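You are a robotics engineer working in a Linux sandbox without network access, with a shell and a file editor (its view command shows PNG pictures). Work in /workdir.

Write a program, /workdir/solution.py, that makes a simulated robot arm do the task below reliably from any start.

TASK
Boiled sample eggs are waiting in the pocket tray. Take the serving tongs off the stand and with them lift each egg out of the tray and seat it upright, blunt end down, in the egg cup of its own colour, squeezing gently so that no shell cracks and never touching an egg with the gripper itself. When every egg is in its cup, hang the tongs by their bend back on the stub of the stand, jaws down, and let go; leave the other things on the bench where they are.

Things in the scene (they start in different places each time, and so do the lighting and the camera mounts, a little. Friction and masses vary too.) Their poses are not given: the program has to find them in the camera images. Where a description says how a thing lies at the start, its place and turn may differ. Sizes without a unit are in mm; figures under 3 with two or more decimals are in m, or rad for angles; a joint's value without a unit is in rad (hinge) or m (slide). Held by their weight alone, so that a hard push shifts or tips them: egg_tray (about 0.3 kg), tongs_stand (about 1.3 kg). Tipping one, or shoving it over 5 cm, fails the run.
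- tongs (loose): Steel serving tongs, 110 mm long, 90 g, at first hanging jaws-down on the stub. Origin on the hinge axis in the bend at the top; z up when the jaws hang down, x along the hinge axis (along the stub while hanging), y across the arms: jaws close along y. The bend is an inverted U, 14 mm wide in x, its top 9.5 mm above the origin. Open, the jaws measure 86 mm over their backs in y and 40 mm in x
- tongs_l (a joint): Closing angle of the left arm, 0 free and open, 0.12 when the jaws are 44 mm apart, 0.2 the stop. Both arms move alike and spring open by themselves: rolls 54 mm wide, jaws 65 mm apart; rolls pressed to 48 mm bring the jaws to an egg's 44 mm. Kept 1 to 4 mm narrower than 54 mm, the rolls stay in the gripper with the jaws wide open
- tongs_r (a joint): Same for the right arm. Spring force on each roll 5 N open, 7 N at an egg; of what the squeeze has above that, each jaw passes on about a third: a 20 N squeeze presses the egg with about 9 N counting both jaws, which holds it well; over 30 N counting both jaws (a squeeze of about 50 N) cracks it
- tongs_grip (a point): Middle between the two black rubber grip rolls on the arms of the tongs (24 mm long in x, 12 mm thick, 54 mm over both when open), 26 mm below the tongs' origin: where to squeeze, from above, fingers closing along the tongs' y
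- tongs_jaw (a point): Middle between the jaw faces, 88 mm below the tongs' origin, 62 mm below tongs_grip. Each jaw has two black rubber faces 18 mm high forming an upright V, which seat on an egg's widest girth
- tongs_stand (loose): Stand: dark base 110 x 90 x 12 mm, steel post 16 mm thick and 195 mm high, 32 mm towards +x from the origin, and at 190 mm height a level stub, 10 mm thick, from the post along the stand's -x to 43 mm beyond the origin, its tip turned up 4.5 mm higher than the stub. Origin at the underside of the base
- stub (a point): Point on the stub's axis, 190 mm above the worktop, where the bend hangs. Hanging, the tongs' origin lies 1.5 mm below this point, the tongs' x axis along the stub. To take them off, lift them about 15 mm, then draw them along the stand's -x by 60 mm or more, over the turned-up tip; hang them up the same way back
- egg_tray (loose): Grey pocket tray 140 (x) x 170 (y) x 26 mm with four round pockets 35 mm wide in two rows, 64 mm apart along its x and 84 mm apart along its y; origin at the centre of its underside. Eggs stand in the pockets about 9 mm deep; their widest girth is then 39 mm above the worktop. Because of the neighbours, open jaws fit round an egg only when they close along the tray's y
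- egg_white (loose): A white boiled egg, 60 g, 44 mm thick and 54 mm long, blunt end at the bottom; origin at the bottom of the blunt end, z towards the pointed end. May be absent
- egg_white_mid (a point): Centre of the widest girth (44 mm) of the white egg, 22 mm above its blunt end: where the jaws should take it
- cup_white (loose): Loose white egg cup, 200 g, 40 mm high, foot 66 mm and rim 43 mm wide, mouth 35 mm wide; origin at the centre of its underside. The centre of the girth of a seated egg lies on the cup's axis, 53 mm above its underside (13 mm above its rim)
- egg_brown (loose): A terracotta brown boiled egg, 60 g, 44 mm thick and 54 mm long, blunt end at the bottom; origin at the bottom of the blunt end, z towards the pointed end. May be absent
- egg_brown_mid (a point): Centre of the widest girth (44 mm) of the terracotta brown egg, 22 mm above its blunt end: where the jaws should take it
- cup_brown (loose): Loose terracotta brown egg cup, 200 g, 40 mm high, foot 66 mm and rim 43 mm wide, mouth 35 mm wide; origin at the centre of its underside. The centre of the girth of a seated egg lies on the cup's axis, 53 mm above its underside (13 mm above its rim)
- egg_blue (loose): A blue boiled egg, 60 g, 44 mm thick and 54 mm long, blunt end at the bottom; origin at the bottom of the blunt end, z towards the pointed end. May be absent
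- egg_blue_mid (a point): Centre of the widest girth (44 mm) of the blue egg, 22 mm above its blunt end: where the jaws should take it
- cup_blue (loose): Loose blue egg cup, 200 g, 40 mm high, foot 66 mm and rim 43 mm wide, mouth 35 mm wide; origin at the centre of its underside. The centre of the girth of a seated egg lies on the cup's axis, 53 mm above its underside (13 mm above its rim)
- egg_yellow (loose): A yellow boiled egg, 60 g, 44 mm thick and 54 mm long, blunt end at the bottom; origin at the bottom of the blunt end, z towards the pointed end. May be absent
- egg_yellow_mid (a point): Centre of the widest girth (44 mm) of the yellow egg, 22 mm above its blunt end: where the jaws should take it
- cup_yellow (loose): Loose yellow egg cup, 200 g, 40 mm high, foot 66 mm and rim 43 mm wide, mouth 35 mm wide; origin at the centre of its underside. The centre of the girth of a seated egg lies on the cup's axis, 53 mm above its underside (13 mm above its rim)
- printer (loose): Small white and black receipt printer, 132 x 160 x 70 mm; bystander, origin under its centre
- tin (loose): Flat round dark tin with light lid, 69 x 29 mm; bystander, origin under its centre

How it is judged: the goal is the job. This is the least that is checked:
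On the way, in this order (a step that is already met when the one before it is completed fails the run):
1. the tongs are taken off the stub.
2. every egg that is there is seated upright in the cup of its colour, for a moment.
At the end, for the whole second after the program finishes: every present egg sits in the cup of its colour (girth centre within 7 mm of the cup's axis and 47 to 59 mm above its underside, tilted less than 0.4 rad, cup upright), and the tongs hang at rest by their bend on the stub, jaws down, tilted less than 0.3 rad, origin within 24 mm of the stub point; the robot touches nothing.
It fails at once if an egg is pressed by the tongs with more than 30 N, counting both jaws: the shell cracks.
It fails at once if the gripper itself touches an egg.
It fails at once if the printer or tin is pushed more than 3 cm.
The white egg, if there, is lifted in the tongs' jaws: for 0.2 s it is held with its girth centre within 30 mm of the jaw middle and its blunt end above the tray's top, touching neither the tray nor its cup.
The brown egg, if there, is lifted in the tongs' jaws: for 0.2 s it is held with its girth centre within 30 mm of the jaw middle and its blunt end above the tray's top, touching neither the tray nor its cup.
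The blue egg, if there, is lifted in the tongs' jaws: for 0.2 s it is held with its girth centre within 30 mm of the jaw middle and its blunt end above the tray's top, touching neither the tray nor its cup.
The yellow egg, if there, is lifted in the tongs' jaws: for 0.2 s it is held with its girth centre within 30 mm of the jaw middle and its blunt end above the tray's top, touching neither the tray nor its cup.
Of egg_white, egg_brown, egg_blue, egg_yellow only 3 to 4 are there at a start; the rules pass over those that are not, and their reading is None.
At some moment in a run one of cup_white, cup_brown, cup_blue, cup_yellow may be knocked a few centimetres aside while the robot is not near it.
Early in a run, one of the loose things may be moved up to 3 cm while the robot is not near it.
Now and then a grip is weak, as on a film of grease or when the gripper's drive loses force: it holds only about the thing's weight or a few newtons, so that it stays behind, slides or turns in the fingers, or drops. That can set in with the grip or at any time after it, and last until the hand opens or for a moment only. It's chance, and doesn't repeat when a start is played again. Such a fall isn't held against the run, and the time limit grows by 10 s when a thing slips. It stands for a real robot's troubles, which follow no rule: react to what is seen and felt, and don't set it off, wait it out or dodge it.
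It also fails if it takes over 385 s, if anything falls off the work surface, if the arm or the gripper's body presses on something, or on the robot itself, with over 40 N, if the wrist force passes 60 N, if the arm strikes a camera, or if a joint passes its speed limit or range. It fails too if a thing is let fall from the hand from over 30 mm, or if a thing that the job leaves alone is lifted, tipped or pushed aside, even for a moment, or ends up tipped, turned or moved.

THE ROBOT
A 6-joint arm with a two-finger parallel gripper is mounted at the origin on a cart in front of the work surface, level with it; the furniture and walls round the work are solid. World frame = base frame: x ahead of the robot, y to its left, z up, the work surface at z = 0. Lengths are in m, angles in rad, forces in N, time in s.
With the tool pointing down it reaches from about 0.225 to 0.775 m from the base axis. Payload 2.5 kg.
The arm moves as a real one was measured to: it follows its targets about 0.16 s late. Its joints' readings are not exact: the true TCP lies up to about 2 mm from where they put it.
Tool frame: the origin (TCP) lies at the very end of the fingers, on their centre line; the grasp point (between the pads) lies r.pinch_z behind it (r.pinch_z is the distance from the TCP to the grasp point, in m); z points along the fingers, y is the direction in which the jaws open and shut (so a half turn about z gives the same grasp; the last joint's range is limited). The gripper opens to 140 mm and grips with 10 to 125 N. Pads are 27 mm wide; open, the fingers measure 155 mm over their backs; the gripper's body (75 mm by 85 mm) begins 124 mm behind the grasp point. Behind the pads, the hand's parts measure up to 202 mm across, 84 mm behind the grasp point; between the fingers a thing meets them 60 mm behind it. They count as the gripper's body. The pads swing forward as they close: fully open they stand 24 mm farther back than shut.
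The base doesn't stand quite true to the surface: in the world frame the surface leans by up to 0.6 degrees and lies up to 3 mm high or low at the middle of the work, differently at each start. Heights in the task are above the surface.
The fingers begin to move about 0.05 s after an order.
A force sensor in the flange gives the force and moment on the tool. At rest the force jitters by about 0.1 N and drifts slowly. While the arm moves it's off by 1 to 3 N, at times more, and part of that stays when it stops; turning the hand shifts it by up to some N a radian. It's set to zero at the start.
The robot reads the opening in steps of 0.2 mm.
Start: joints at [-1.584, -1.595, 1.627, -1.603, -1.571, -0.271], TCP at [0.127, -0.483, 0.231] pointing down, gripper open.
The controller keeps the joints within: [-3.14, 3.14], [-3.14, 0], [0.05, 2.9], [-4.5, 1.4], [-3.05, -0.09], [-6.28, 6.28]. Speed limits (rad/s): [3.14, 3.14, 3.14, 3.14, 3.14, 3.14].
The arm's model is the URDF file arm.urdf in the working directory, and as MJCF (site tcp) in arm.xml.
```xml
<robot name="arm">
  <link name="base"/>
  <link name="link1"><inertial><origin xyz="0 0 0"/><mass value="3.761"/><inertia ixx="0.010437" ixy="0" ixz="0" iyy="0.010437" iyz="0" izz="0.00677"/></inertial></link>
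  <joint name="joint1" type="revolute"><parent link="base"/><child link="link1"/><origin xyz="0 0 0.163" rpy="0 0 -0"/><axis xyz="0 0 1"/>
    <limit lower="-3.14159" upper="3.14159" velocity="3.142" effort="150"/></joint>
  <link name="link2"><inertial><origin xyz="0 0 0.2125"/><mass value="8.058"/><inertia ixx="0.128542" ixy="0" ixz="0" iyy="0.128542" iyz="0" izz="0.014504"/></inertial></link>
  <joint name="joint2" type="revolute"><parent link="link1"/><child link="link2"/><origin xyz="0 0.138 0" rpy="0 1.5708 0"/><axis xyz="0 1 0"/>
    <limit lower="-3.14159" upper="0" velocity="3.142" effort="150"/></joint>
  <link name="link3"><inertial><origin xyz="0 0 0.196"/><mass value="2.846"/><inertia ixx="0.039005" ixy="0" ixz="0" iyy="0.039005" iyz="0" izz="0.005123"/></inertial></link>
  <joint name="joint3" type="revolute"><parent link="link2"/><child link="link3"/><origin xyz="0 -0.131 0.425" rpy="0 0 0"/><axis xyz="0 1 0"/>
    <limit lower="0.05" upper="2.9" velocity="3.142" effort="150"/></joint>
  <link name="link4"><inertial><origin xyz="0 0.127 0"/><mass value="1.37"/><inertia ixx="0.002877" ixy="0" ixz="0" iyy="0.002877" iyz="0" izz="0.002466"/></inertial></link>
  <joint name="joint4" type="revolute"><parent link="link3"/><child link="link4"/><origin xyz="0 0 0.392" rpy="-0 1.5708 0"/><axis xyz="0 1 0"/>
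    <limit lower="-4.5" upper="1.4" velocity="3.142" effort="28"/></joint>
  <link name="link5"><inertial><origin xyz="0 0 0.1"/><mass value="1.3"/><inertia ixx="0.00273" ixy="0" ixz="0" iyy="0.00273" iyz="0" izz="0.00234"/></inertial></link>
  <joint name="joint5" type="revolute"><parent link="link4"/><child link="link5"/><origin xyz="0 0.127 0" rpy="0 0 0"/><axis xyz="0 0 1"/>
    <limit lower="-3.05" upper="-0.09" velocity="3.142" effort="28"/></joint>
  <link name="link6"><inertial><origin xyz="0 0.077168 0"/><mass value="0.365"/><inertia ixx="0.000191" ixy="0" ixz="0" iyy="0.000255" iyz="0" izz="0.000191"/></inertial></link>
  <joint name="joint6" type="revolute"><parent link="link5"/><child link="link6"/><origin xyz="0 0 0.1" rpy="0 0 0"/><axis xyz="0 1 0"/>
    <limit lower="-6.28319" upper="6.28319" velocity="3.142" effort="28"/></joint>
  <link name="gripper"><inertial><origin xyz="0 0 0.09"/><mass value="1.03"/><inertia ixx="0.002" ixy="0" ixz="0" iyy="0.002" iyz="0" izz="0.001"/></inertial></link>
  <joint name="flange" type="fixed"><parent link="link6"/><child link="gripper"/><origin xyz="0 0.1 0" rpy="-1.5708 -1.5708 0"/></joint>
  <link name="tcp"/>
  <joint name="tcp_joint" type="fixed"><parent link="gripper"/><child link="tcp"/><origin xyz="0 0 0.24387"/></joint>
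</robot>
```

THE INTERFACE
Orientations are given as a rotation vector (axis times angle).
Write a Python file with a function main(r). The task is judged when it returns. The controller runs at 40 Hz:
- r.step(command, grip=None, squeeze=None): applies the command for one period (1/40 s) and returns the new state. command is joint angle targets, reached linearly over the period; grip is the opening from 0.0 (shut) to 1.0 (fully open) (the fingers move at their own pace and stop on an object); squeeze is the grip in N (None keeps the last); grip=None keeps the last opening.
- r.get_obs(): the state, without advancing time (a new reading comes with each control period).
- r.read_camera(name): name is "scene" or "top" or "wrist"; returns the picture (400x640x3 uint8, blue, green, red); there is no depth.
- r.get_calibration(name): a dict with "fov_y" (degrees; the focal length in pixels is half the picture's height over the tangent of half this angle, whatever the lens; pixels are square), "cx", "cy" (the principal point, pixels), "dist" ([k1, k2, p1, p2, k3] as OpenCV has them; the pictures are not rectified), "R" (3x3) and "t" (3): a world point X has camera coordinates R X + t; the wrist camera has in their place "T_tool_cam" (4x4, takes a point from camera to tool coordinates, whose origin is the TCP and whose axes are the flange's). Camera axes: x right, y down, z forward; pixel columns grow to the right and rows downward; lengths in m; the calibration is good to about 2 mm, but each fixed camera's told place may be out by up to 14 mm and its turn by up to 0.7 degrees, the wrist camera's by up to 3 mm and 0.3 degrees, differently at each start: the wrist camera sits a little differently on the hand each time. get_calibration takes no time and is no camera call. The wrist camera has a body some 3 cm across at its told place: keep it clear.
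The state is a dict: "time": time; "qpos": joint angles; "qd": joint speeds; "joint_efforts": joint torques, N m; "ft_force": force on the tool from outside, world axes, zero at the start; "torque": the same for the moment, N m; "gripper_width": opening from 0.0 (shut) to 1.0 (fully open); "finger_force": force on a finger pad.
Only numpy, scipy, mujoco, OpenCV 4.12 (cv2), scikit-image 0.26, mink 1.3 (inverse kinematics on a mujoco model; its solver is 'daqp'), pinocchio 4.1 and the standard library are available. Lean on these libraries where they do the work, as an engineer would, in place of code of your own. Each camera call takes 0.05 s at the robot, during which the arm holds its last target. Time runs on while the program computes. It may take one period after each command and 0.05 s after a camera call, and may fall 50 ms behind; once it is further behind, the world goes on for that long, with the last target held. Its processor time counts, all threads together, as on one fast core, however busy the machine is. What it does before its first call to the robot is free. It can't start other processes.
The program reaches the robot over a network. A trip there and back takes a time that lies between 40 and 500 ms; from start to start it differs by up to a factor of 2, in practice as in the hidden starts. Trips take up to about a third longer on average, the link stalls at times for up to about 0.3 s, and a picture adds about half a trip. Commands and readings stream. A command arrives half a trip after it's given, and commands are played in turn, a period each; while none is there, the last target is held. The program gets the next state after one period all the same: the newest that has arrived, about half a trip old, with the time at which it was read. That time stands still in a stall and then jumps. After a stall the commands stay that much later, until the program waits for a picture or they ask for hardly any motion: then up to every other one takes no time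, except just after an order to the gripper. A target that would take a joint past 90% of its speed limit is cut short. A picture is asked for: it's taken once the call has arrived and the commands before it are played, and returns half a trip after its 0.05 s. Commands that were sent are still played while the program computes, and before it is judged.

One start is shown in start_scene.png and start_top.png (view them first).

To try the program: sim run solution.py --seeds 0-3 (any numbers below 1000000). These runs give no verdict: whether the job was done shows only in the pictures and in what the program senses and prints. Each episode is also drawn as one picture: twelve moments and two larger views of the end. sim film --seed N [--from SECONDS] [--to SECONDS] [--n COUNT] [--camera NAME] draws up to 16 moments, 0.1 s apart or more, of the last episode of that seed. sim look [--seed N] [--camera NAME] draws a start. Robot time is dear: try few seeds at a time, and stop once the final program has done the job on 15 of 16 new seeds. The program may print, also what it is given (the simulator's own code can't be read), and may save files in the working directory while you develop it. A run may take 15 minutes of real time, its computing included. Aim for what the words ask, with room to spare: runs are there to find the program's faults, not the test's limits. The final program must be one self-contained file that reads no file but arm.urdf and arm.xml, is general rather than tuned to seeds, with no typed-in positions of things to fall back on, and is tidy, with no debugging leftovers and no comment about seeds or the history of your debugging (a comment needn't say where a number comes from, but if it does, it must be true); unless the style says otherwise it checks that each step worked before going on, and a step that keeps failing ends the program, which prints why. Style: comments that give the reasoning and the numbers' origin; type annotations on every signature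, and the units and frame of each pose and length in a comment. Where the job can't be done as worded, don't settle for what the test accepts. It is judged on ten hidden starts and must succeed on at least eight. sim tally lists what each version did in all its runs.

View /workdir/start_scene.png

View /workdir/start_top.png

```bash
cd /workdir; ls -la; cat arm.xml; sim --help; sim run --help; sim look --help; sim film --help; nproc; python -V
```

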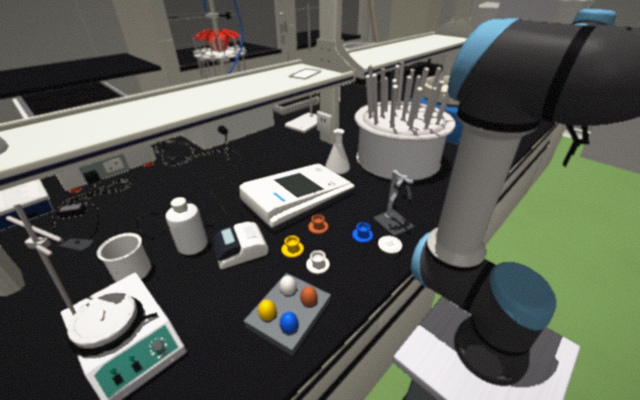

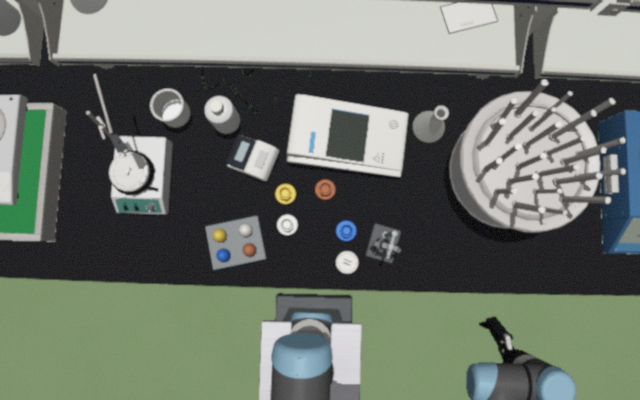

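```text
total 848
drwxr-xr-x  3 agent agent   4096 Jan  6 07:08 .
drwxr-xr-x 23 root  root    4096 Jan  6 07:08 ..
-rw-r--r--  1 agent agent   2854 Jan  1  1970 arm.urdf
-rw-r--r--  1 agent agent   1910 Jan  1  1970 arm.xml
drwxr-xr-x  2 agent agent   4096 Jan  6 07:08 pics
-rw-r--r--  1 agent agent 452976 Jan  1  1970 start_scene.png
-rw-r--r--  1 agent agent 390442 Jan  1  1970 start_top.png
<mujoco model="arm">
  <compiler angle="radian" eulerseq="XYZ"/>
  <worldbody>
    <body name="link1" pos="0 0 0.163" euler="0 0 -0">
      <joint name="joint1" axis="0 0 1" range="-3.14159 3.14159" armature="2.92"/>
      <inertial pos="0 0 0" mass="3.761" fullinertia="0.010437 0.010437 0.00677 0 0 0"/>
      <body name="link2" pos="0 0.138 0" euler="0 1.5708 0">
        <joint name="joint2" axis="0 1 0" range="-3.14159 0" armature="2.93"/>
        <inertial pos="0 0 0.2125" mass="8.058" fullinertia="0.128542 0.128542 0.014504 0 0 0"/>
        <body name="link3" pos="0 -0.131 0.425" euler="0 0 0">
          <joint name="joint3" axis="0 1 0" range="0.05 2.9" armature="2.59"/>
          <inertial pos="0 0 0.196" mass="2.846" fullinertia="0.039005 0.039005 0.005123 0 0 0"/>
          <body name="link4" pos="0 0 0.392" euler="-0 1.5708 0">
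            <joint name="joint4" axis="0 1 0" range="-4.5 1.4" armature="0.304"/>
            <inertial pos="0 0.127 0" mass="1.37" fullinertia="0.002877 0.002877 0.002466 0 0 0"/>
            <body name="link5" pos="0 0.127 0" euler="0 0 0">
              <joint name="joint5" axis="0 0 1" range="-3.05 -0.09" armature="0.299"/>
              <inertial pos="0 0 0.1" mass="1.3" fullinertia="0.00273 0.00273 0.00234 0 0 0"/>
              <body name="link6" pos="0 0 0.1" euler="0 0 0">
                <joint name="joint6" axis="0 1 0" range="-6.28319 6.28319" armature="0.292"/>
                <inertial pos="0 0.077168 0" mass="0.365" fullinertia="0.000191 0.000255 0.000191 0 0 0"/>
                <body name="gripper" pos="0 0.1 0" euler="-1.5708 -1.5708 0">
                  <inertial pos="0 0 0.090" mass="1.03" diaginertia="0.002 0.002 0.001"/>
                  <site name="tcp" pos="0 0 0.24387"/>
                </body>
              </body>
            </body>
          </body>
        </body>
      </body>
    </body>
  </worldbody>
</mujoco>usage: sim [-h] {run,look,film,tally} ...

positional arguments:
  {run,look,film,tally}

options:
  -h, --help            show this help message and exit
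usage: sim run [-h] [--seeds SEEDS] [--film] program

positional arguments:
  program

options:
  -h, --help     show this help message and exit
  --seeds SEEDS
  --film
usage: sim look [-h] [--seed SEED] [--camera CAMERA]

options:
  -h, --help       show this help message and exit
  --seed SEED
  --camera CAMERA
usage: sim film [-h] [--seed SEED] [--from START] [--to STOP] [--n N]
                [--camera CAMERA]

options:
  -h, --help       show this help message and exit
  --seed SEED
  --from START
  --to STOP
  --n N
  --camera CAMERA
4
Python 3.13.15
```

```bash
cd /workdir; for s in 0 1 2 3 4 5 6 7; do sim look --seed $s --camera top; done; sim look --seed 0 --camera wrist; ls pics; sim tally
```

```text
picture: /workdir/pics/look_1.png
picture: /workdir/pics/look_2.png
picture: /workdir/pics/look_3.png
picture: /workdir/pics/look_4.png
picture: /workdir/pics/look_5.png
picture: /workdir/pics/look_6.png
picture: /workdir/pics/look_7.png
picture: /workdir/pics/look_8.png
picture: /workdir/pics/look_9.png
look_1.png
look_2.png
look_3.png
look_4.png
look_5.png
look_6.png
look_7.png
look_8.png
look_9.png
no runs yet
```

```bash
cd /workdir; python -c "
import cv2,numpy as np
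im=[cv2.imread(f'pics/look_{i}.png') for i in range(1,10)]
print([i.shape for i in im])
cv2.imwrite('m.png',np.vstack([np.hstack(im[i:i+3]) for i in (0,3,6)]))"
```

View /workdir/m.png

```text
[(400, 640, 3), (400, 640, 3), (400, 640, 3), (400, 640, 3), (400, 640, 3), (400, 640, 3), (400, 640, 3), (400, 640, 3), (400, 640, 3)]
```

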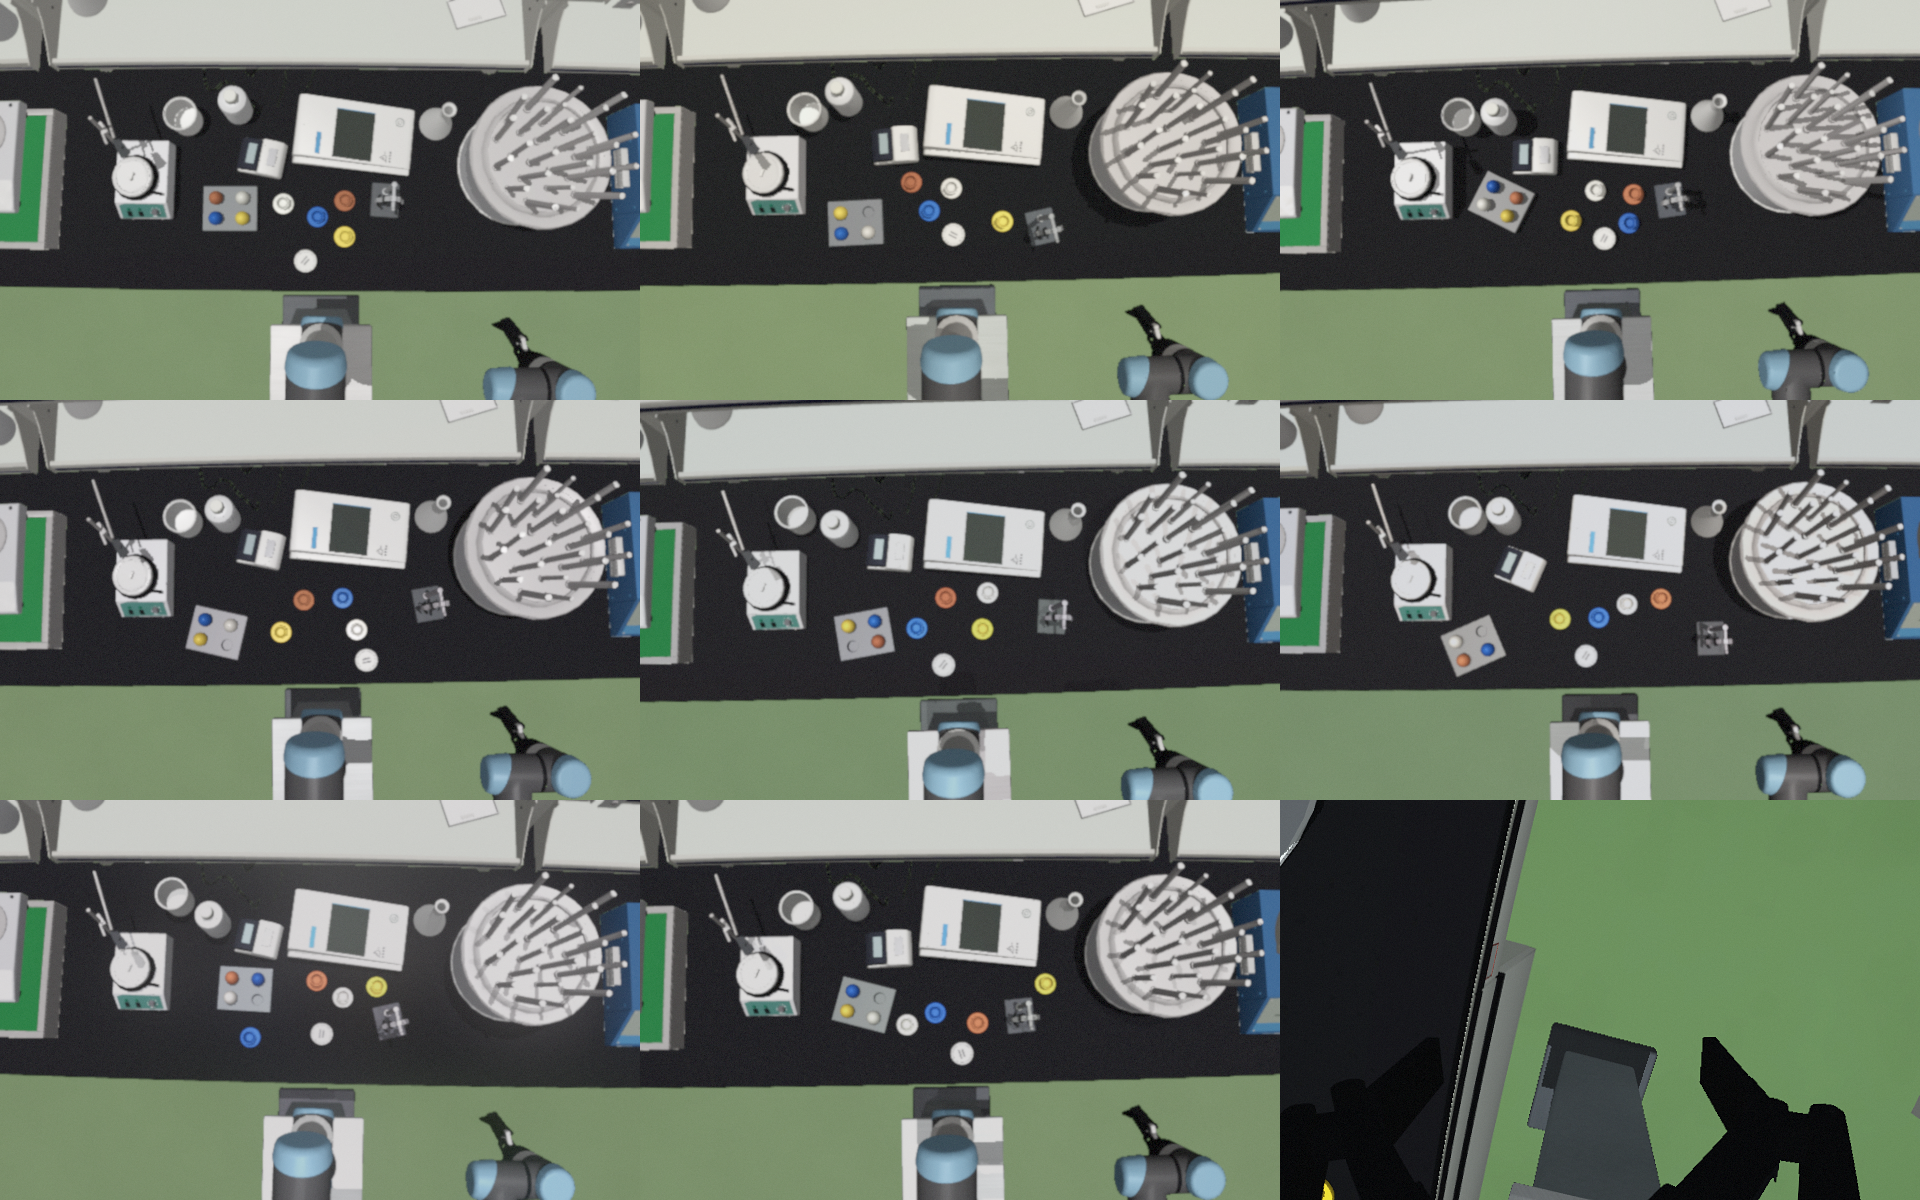

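```bash
cd /workdir; mkdir -p d; cat > p0.py <<'E'
import numpy as np, cv2, pickle
def main(r):
    np.set_printoptions(precision=4,suppress=True)
    print(r.pinch_z, [a for a in dir(r) if not a.startswith('_')])
    o=r.get_obs(); print(o)
    for n in ('scene','top','wrist'):
        print(n,r.get_calibration(n))
        t=r.get_obs()['time']; im=r.read_camera(n); cv2.imwrite(f'd/p0_{n}.png',im); print(r.get_obs()['time']-t)
    q=o['qpos']
    for g in (0.4,0.35):
      for i in range(40):
        o=r.step(q,grip=g,squeeze=20); print(round(o['time'],3),round(o['gripper_width']*140,2),o['finger_force'],end=' | ')
    cv2.imwrite(f'd/p0_wrist2.png',r.read_camera('wrist'))
E
sim run p0.py --seeds 0
```

```text
seed 0: ran (4.99 s)
  peaks (forces smoothed over 0.04 s; joint_speed as a share of its limit): {'wrist_N': 0.31, 'joint_speed': 0.0}
  printed:
    0.0188 ['MotionError', 'get_calibration', 'get_obs', 'pinch_z', 'read_camera', 'step']
    {'time': 0.0, 'qpos': array([-1.5843, -1.5945,  1.6272, -1.6035, -1.5708, -0.2713]), 'qd': array([ 0.0005, -0.001 , -0.0023, -0.0005, -0.0024,  0.0001]), 'joint_efforts': array([ -0.04  , -22.1777, -23.7157,  -2.703 ,  -0.0051,   0.02  ]), 'ft_force': array([0., 0., 0.]), 'torque': array([-0.0001, -0.0011,  0.0006]), 'finger_force': 0.0, 'gripper_width': 1.0003499999999999}
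    scene {'fov_y': 65.0657870424394, 'cx': 324.54298152139427, 'cy': 198.66195649180403, 'dist': array([-0.0104,  0.    ,  0.    ,  0.    ,  0.    ]), 'R': array([[-0.7346, -0.6781, -0.0259],
           [-0.4063,  0.4701, -0.7835],
           [ 0.5435, -0.565 , -0.6208]]), 't': array([0.3575, 0.3262, 0.7062])}
    0.2667
    top {'fov_y': 46.19008771971803, 'cx': 321.05933308049885, 'cy': 196.35816289660252, 'dist': array([-0.0604,  0.    ,  0.    ,  0.    ,  0.    ]), 'R': array([[-0.003 , -1.    , -0.0045],
           [-0.9952,  0.0034, -0.098 ],
           [ 0.098 ,  0.0042, -0.9952]]), 't': array([0.0045, 0.563 , 1.4652])}
    0.45
    wrist {'fov_y': 53.08049358174945, 'cx': 316.7082737619322, 'cy': 199.85070222524175, 'dist': array([-0.1045,  0.    ,  0.    ,  0.    ,  0.    ]), 'T_tool_cam': array([[-0.0008, -0.9698, -0.2439,  0.0815],
           [ 1.    , -0.0009,  0.0004,  0.0151],
           [-0.0006, -0.2439,  0.9698, -0.2239],
           [ 0.    ,  0.    ,  0.    ,  1.    ]])}
    0.4
    1.142 140.05 0.0 | 1.167 140.05 0.0 | 1.192 140.05 0.0 | 1.2 140.05 0.0 | 1.225 140.05 0.0 | 1.25 140.05 0.0 | 1.275 140.05 0.0 | 1.358 140.05 0.0 | 1.383 140.05 0.0 | 1.4 140.05 0.0 | 1.425 140.05 0.0 | 1.45 139.1 0.0 | 1.475 134.0 0.0 | 1.508 126.06 0.0 | 1.533 119.83 0.0 | 1.558 113.59 0.0 | 1.583 107.35 0.0 | 1.592 105.08 0.0 | 1.608 100.93 0.0 | 1.633 94.69 0.0 | 1.658 88.45 0.0 | 1.683 82.22 0.0 | 1.692 80.14 0.0 | 1.717 73.9 0.0 | 1.742 67.66 0.0 | 1.767 61.43 0.0 | 1.792 57.08 0.0 | 1.842 55.94 0.0 | 1.867 55.94 0.0 | 1.892 55.94 0.0 | 1.892 55.94 0.0 | 1.917 55.94 0.0 | 1.942 55.94 0.0 | 1.967 55.94 0.0 | 1.992 55.94 0.0 | 2.058 55.94 0.0 | 2.083 55.94 0.0 | 2.092 55.94 0.0 | 2.092 55.94 0.0 | 2.117 55.94 0.0 | 2.142 55.94 0.0 | 2.167 55.94 0.0 | 2.192 55.94 0.0 | 2.208 55.94 0.0 | 2.233 55.94 0.0 | 2.258 55.94 0.0 | 2.283 55.94 0.0 | 2.342 55.94 0.0 | 2.367 55.94 0.0 | 2.392 55.94 0.0 | 2.433 55.94 0.0 | 2.458 55.94 0.0 | 2.483 55.94 0.0 | 2.508 55.19 0.0 | 2.533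 50.65 0.0 | 2.558 49.33 0.0 | 2.583 49.14 0.0 | 2.592 48.95 0.0 | 2.592 48.95 0.0 | 2.608 48.95 0.0 | 2.633 48.95 0.0 | 2.658 48.95 0.0 | 2.683 48.95 0.0 | 2.742 48.95 0.0 | 2.767 48.95 0.0 | 2.792 48.95 0.0 | 2.833 48.95 0.0 | 2.858 48.95 0.0 | 2.883 48.95 0.0 | 2.892 48.95 0.0 | 2.908 48.95 0.0 | 2.933 48.95 0.0 | 2.958 48.95 0.0 | 2.983 48.95 0.0 | 3.033 48.95 0.0 | 3.058 48.95 0.0 | 3.083 48.95 0.0 | 3.092 48.95 0.0 | 3.092 48.95 0.0 | 3.108 48.95 0.0 | 
seed 0 drawn, picture: /workdir/pics/film_1_0.png
1 run
```

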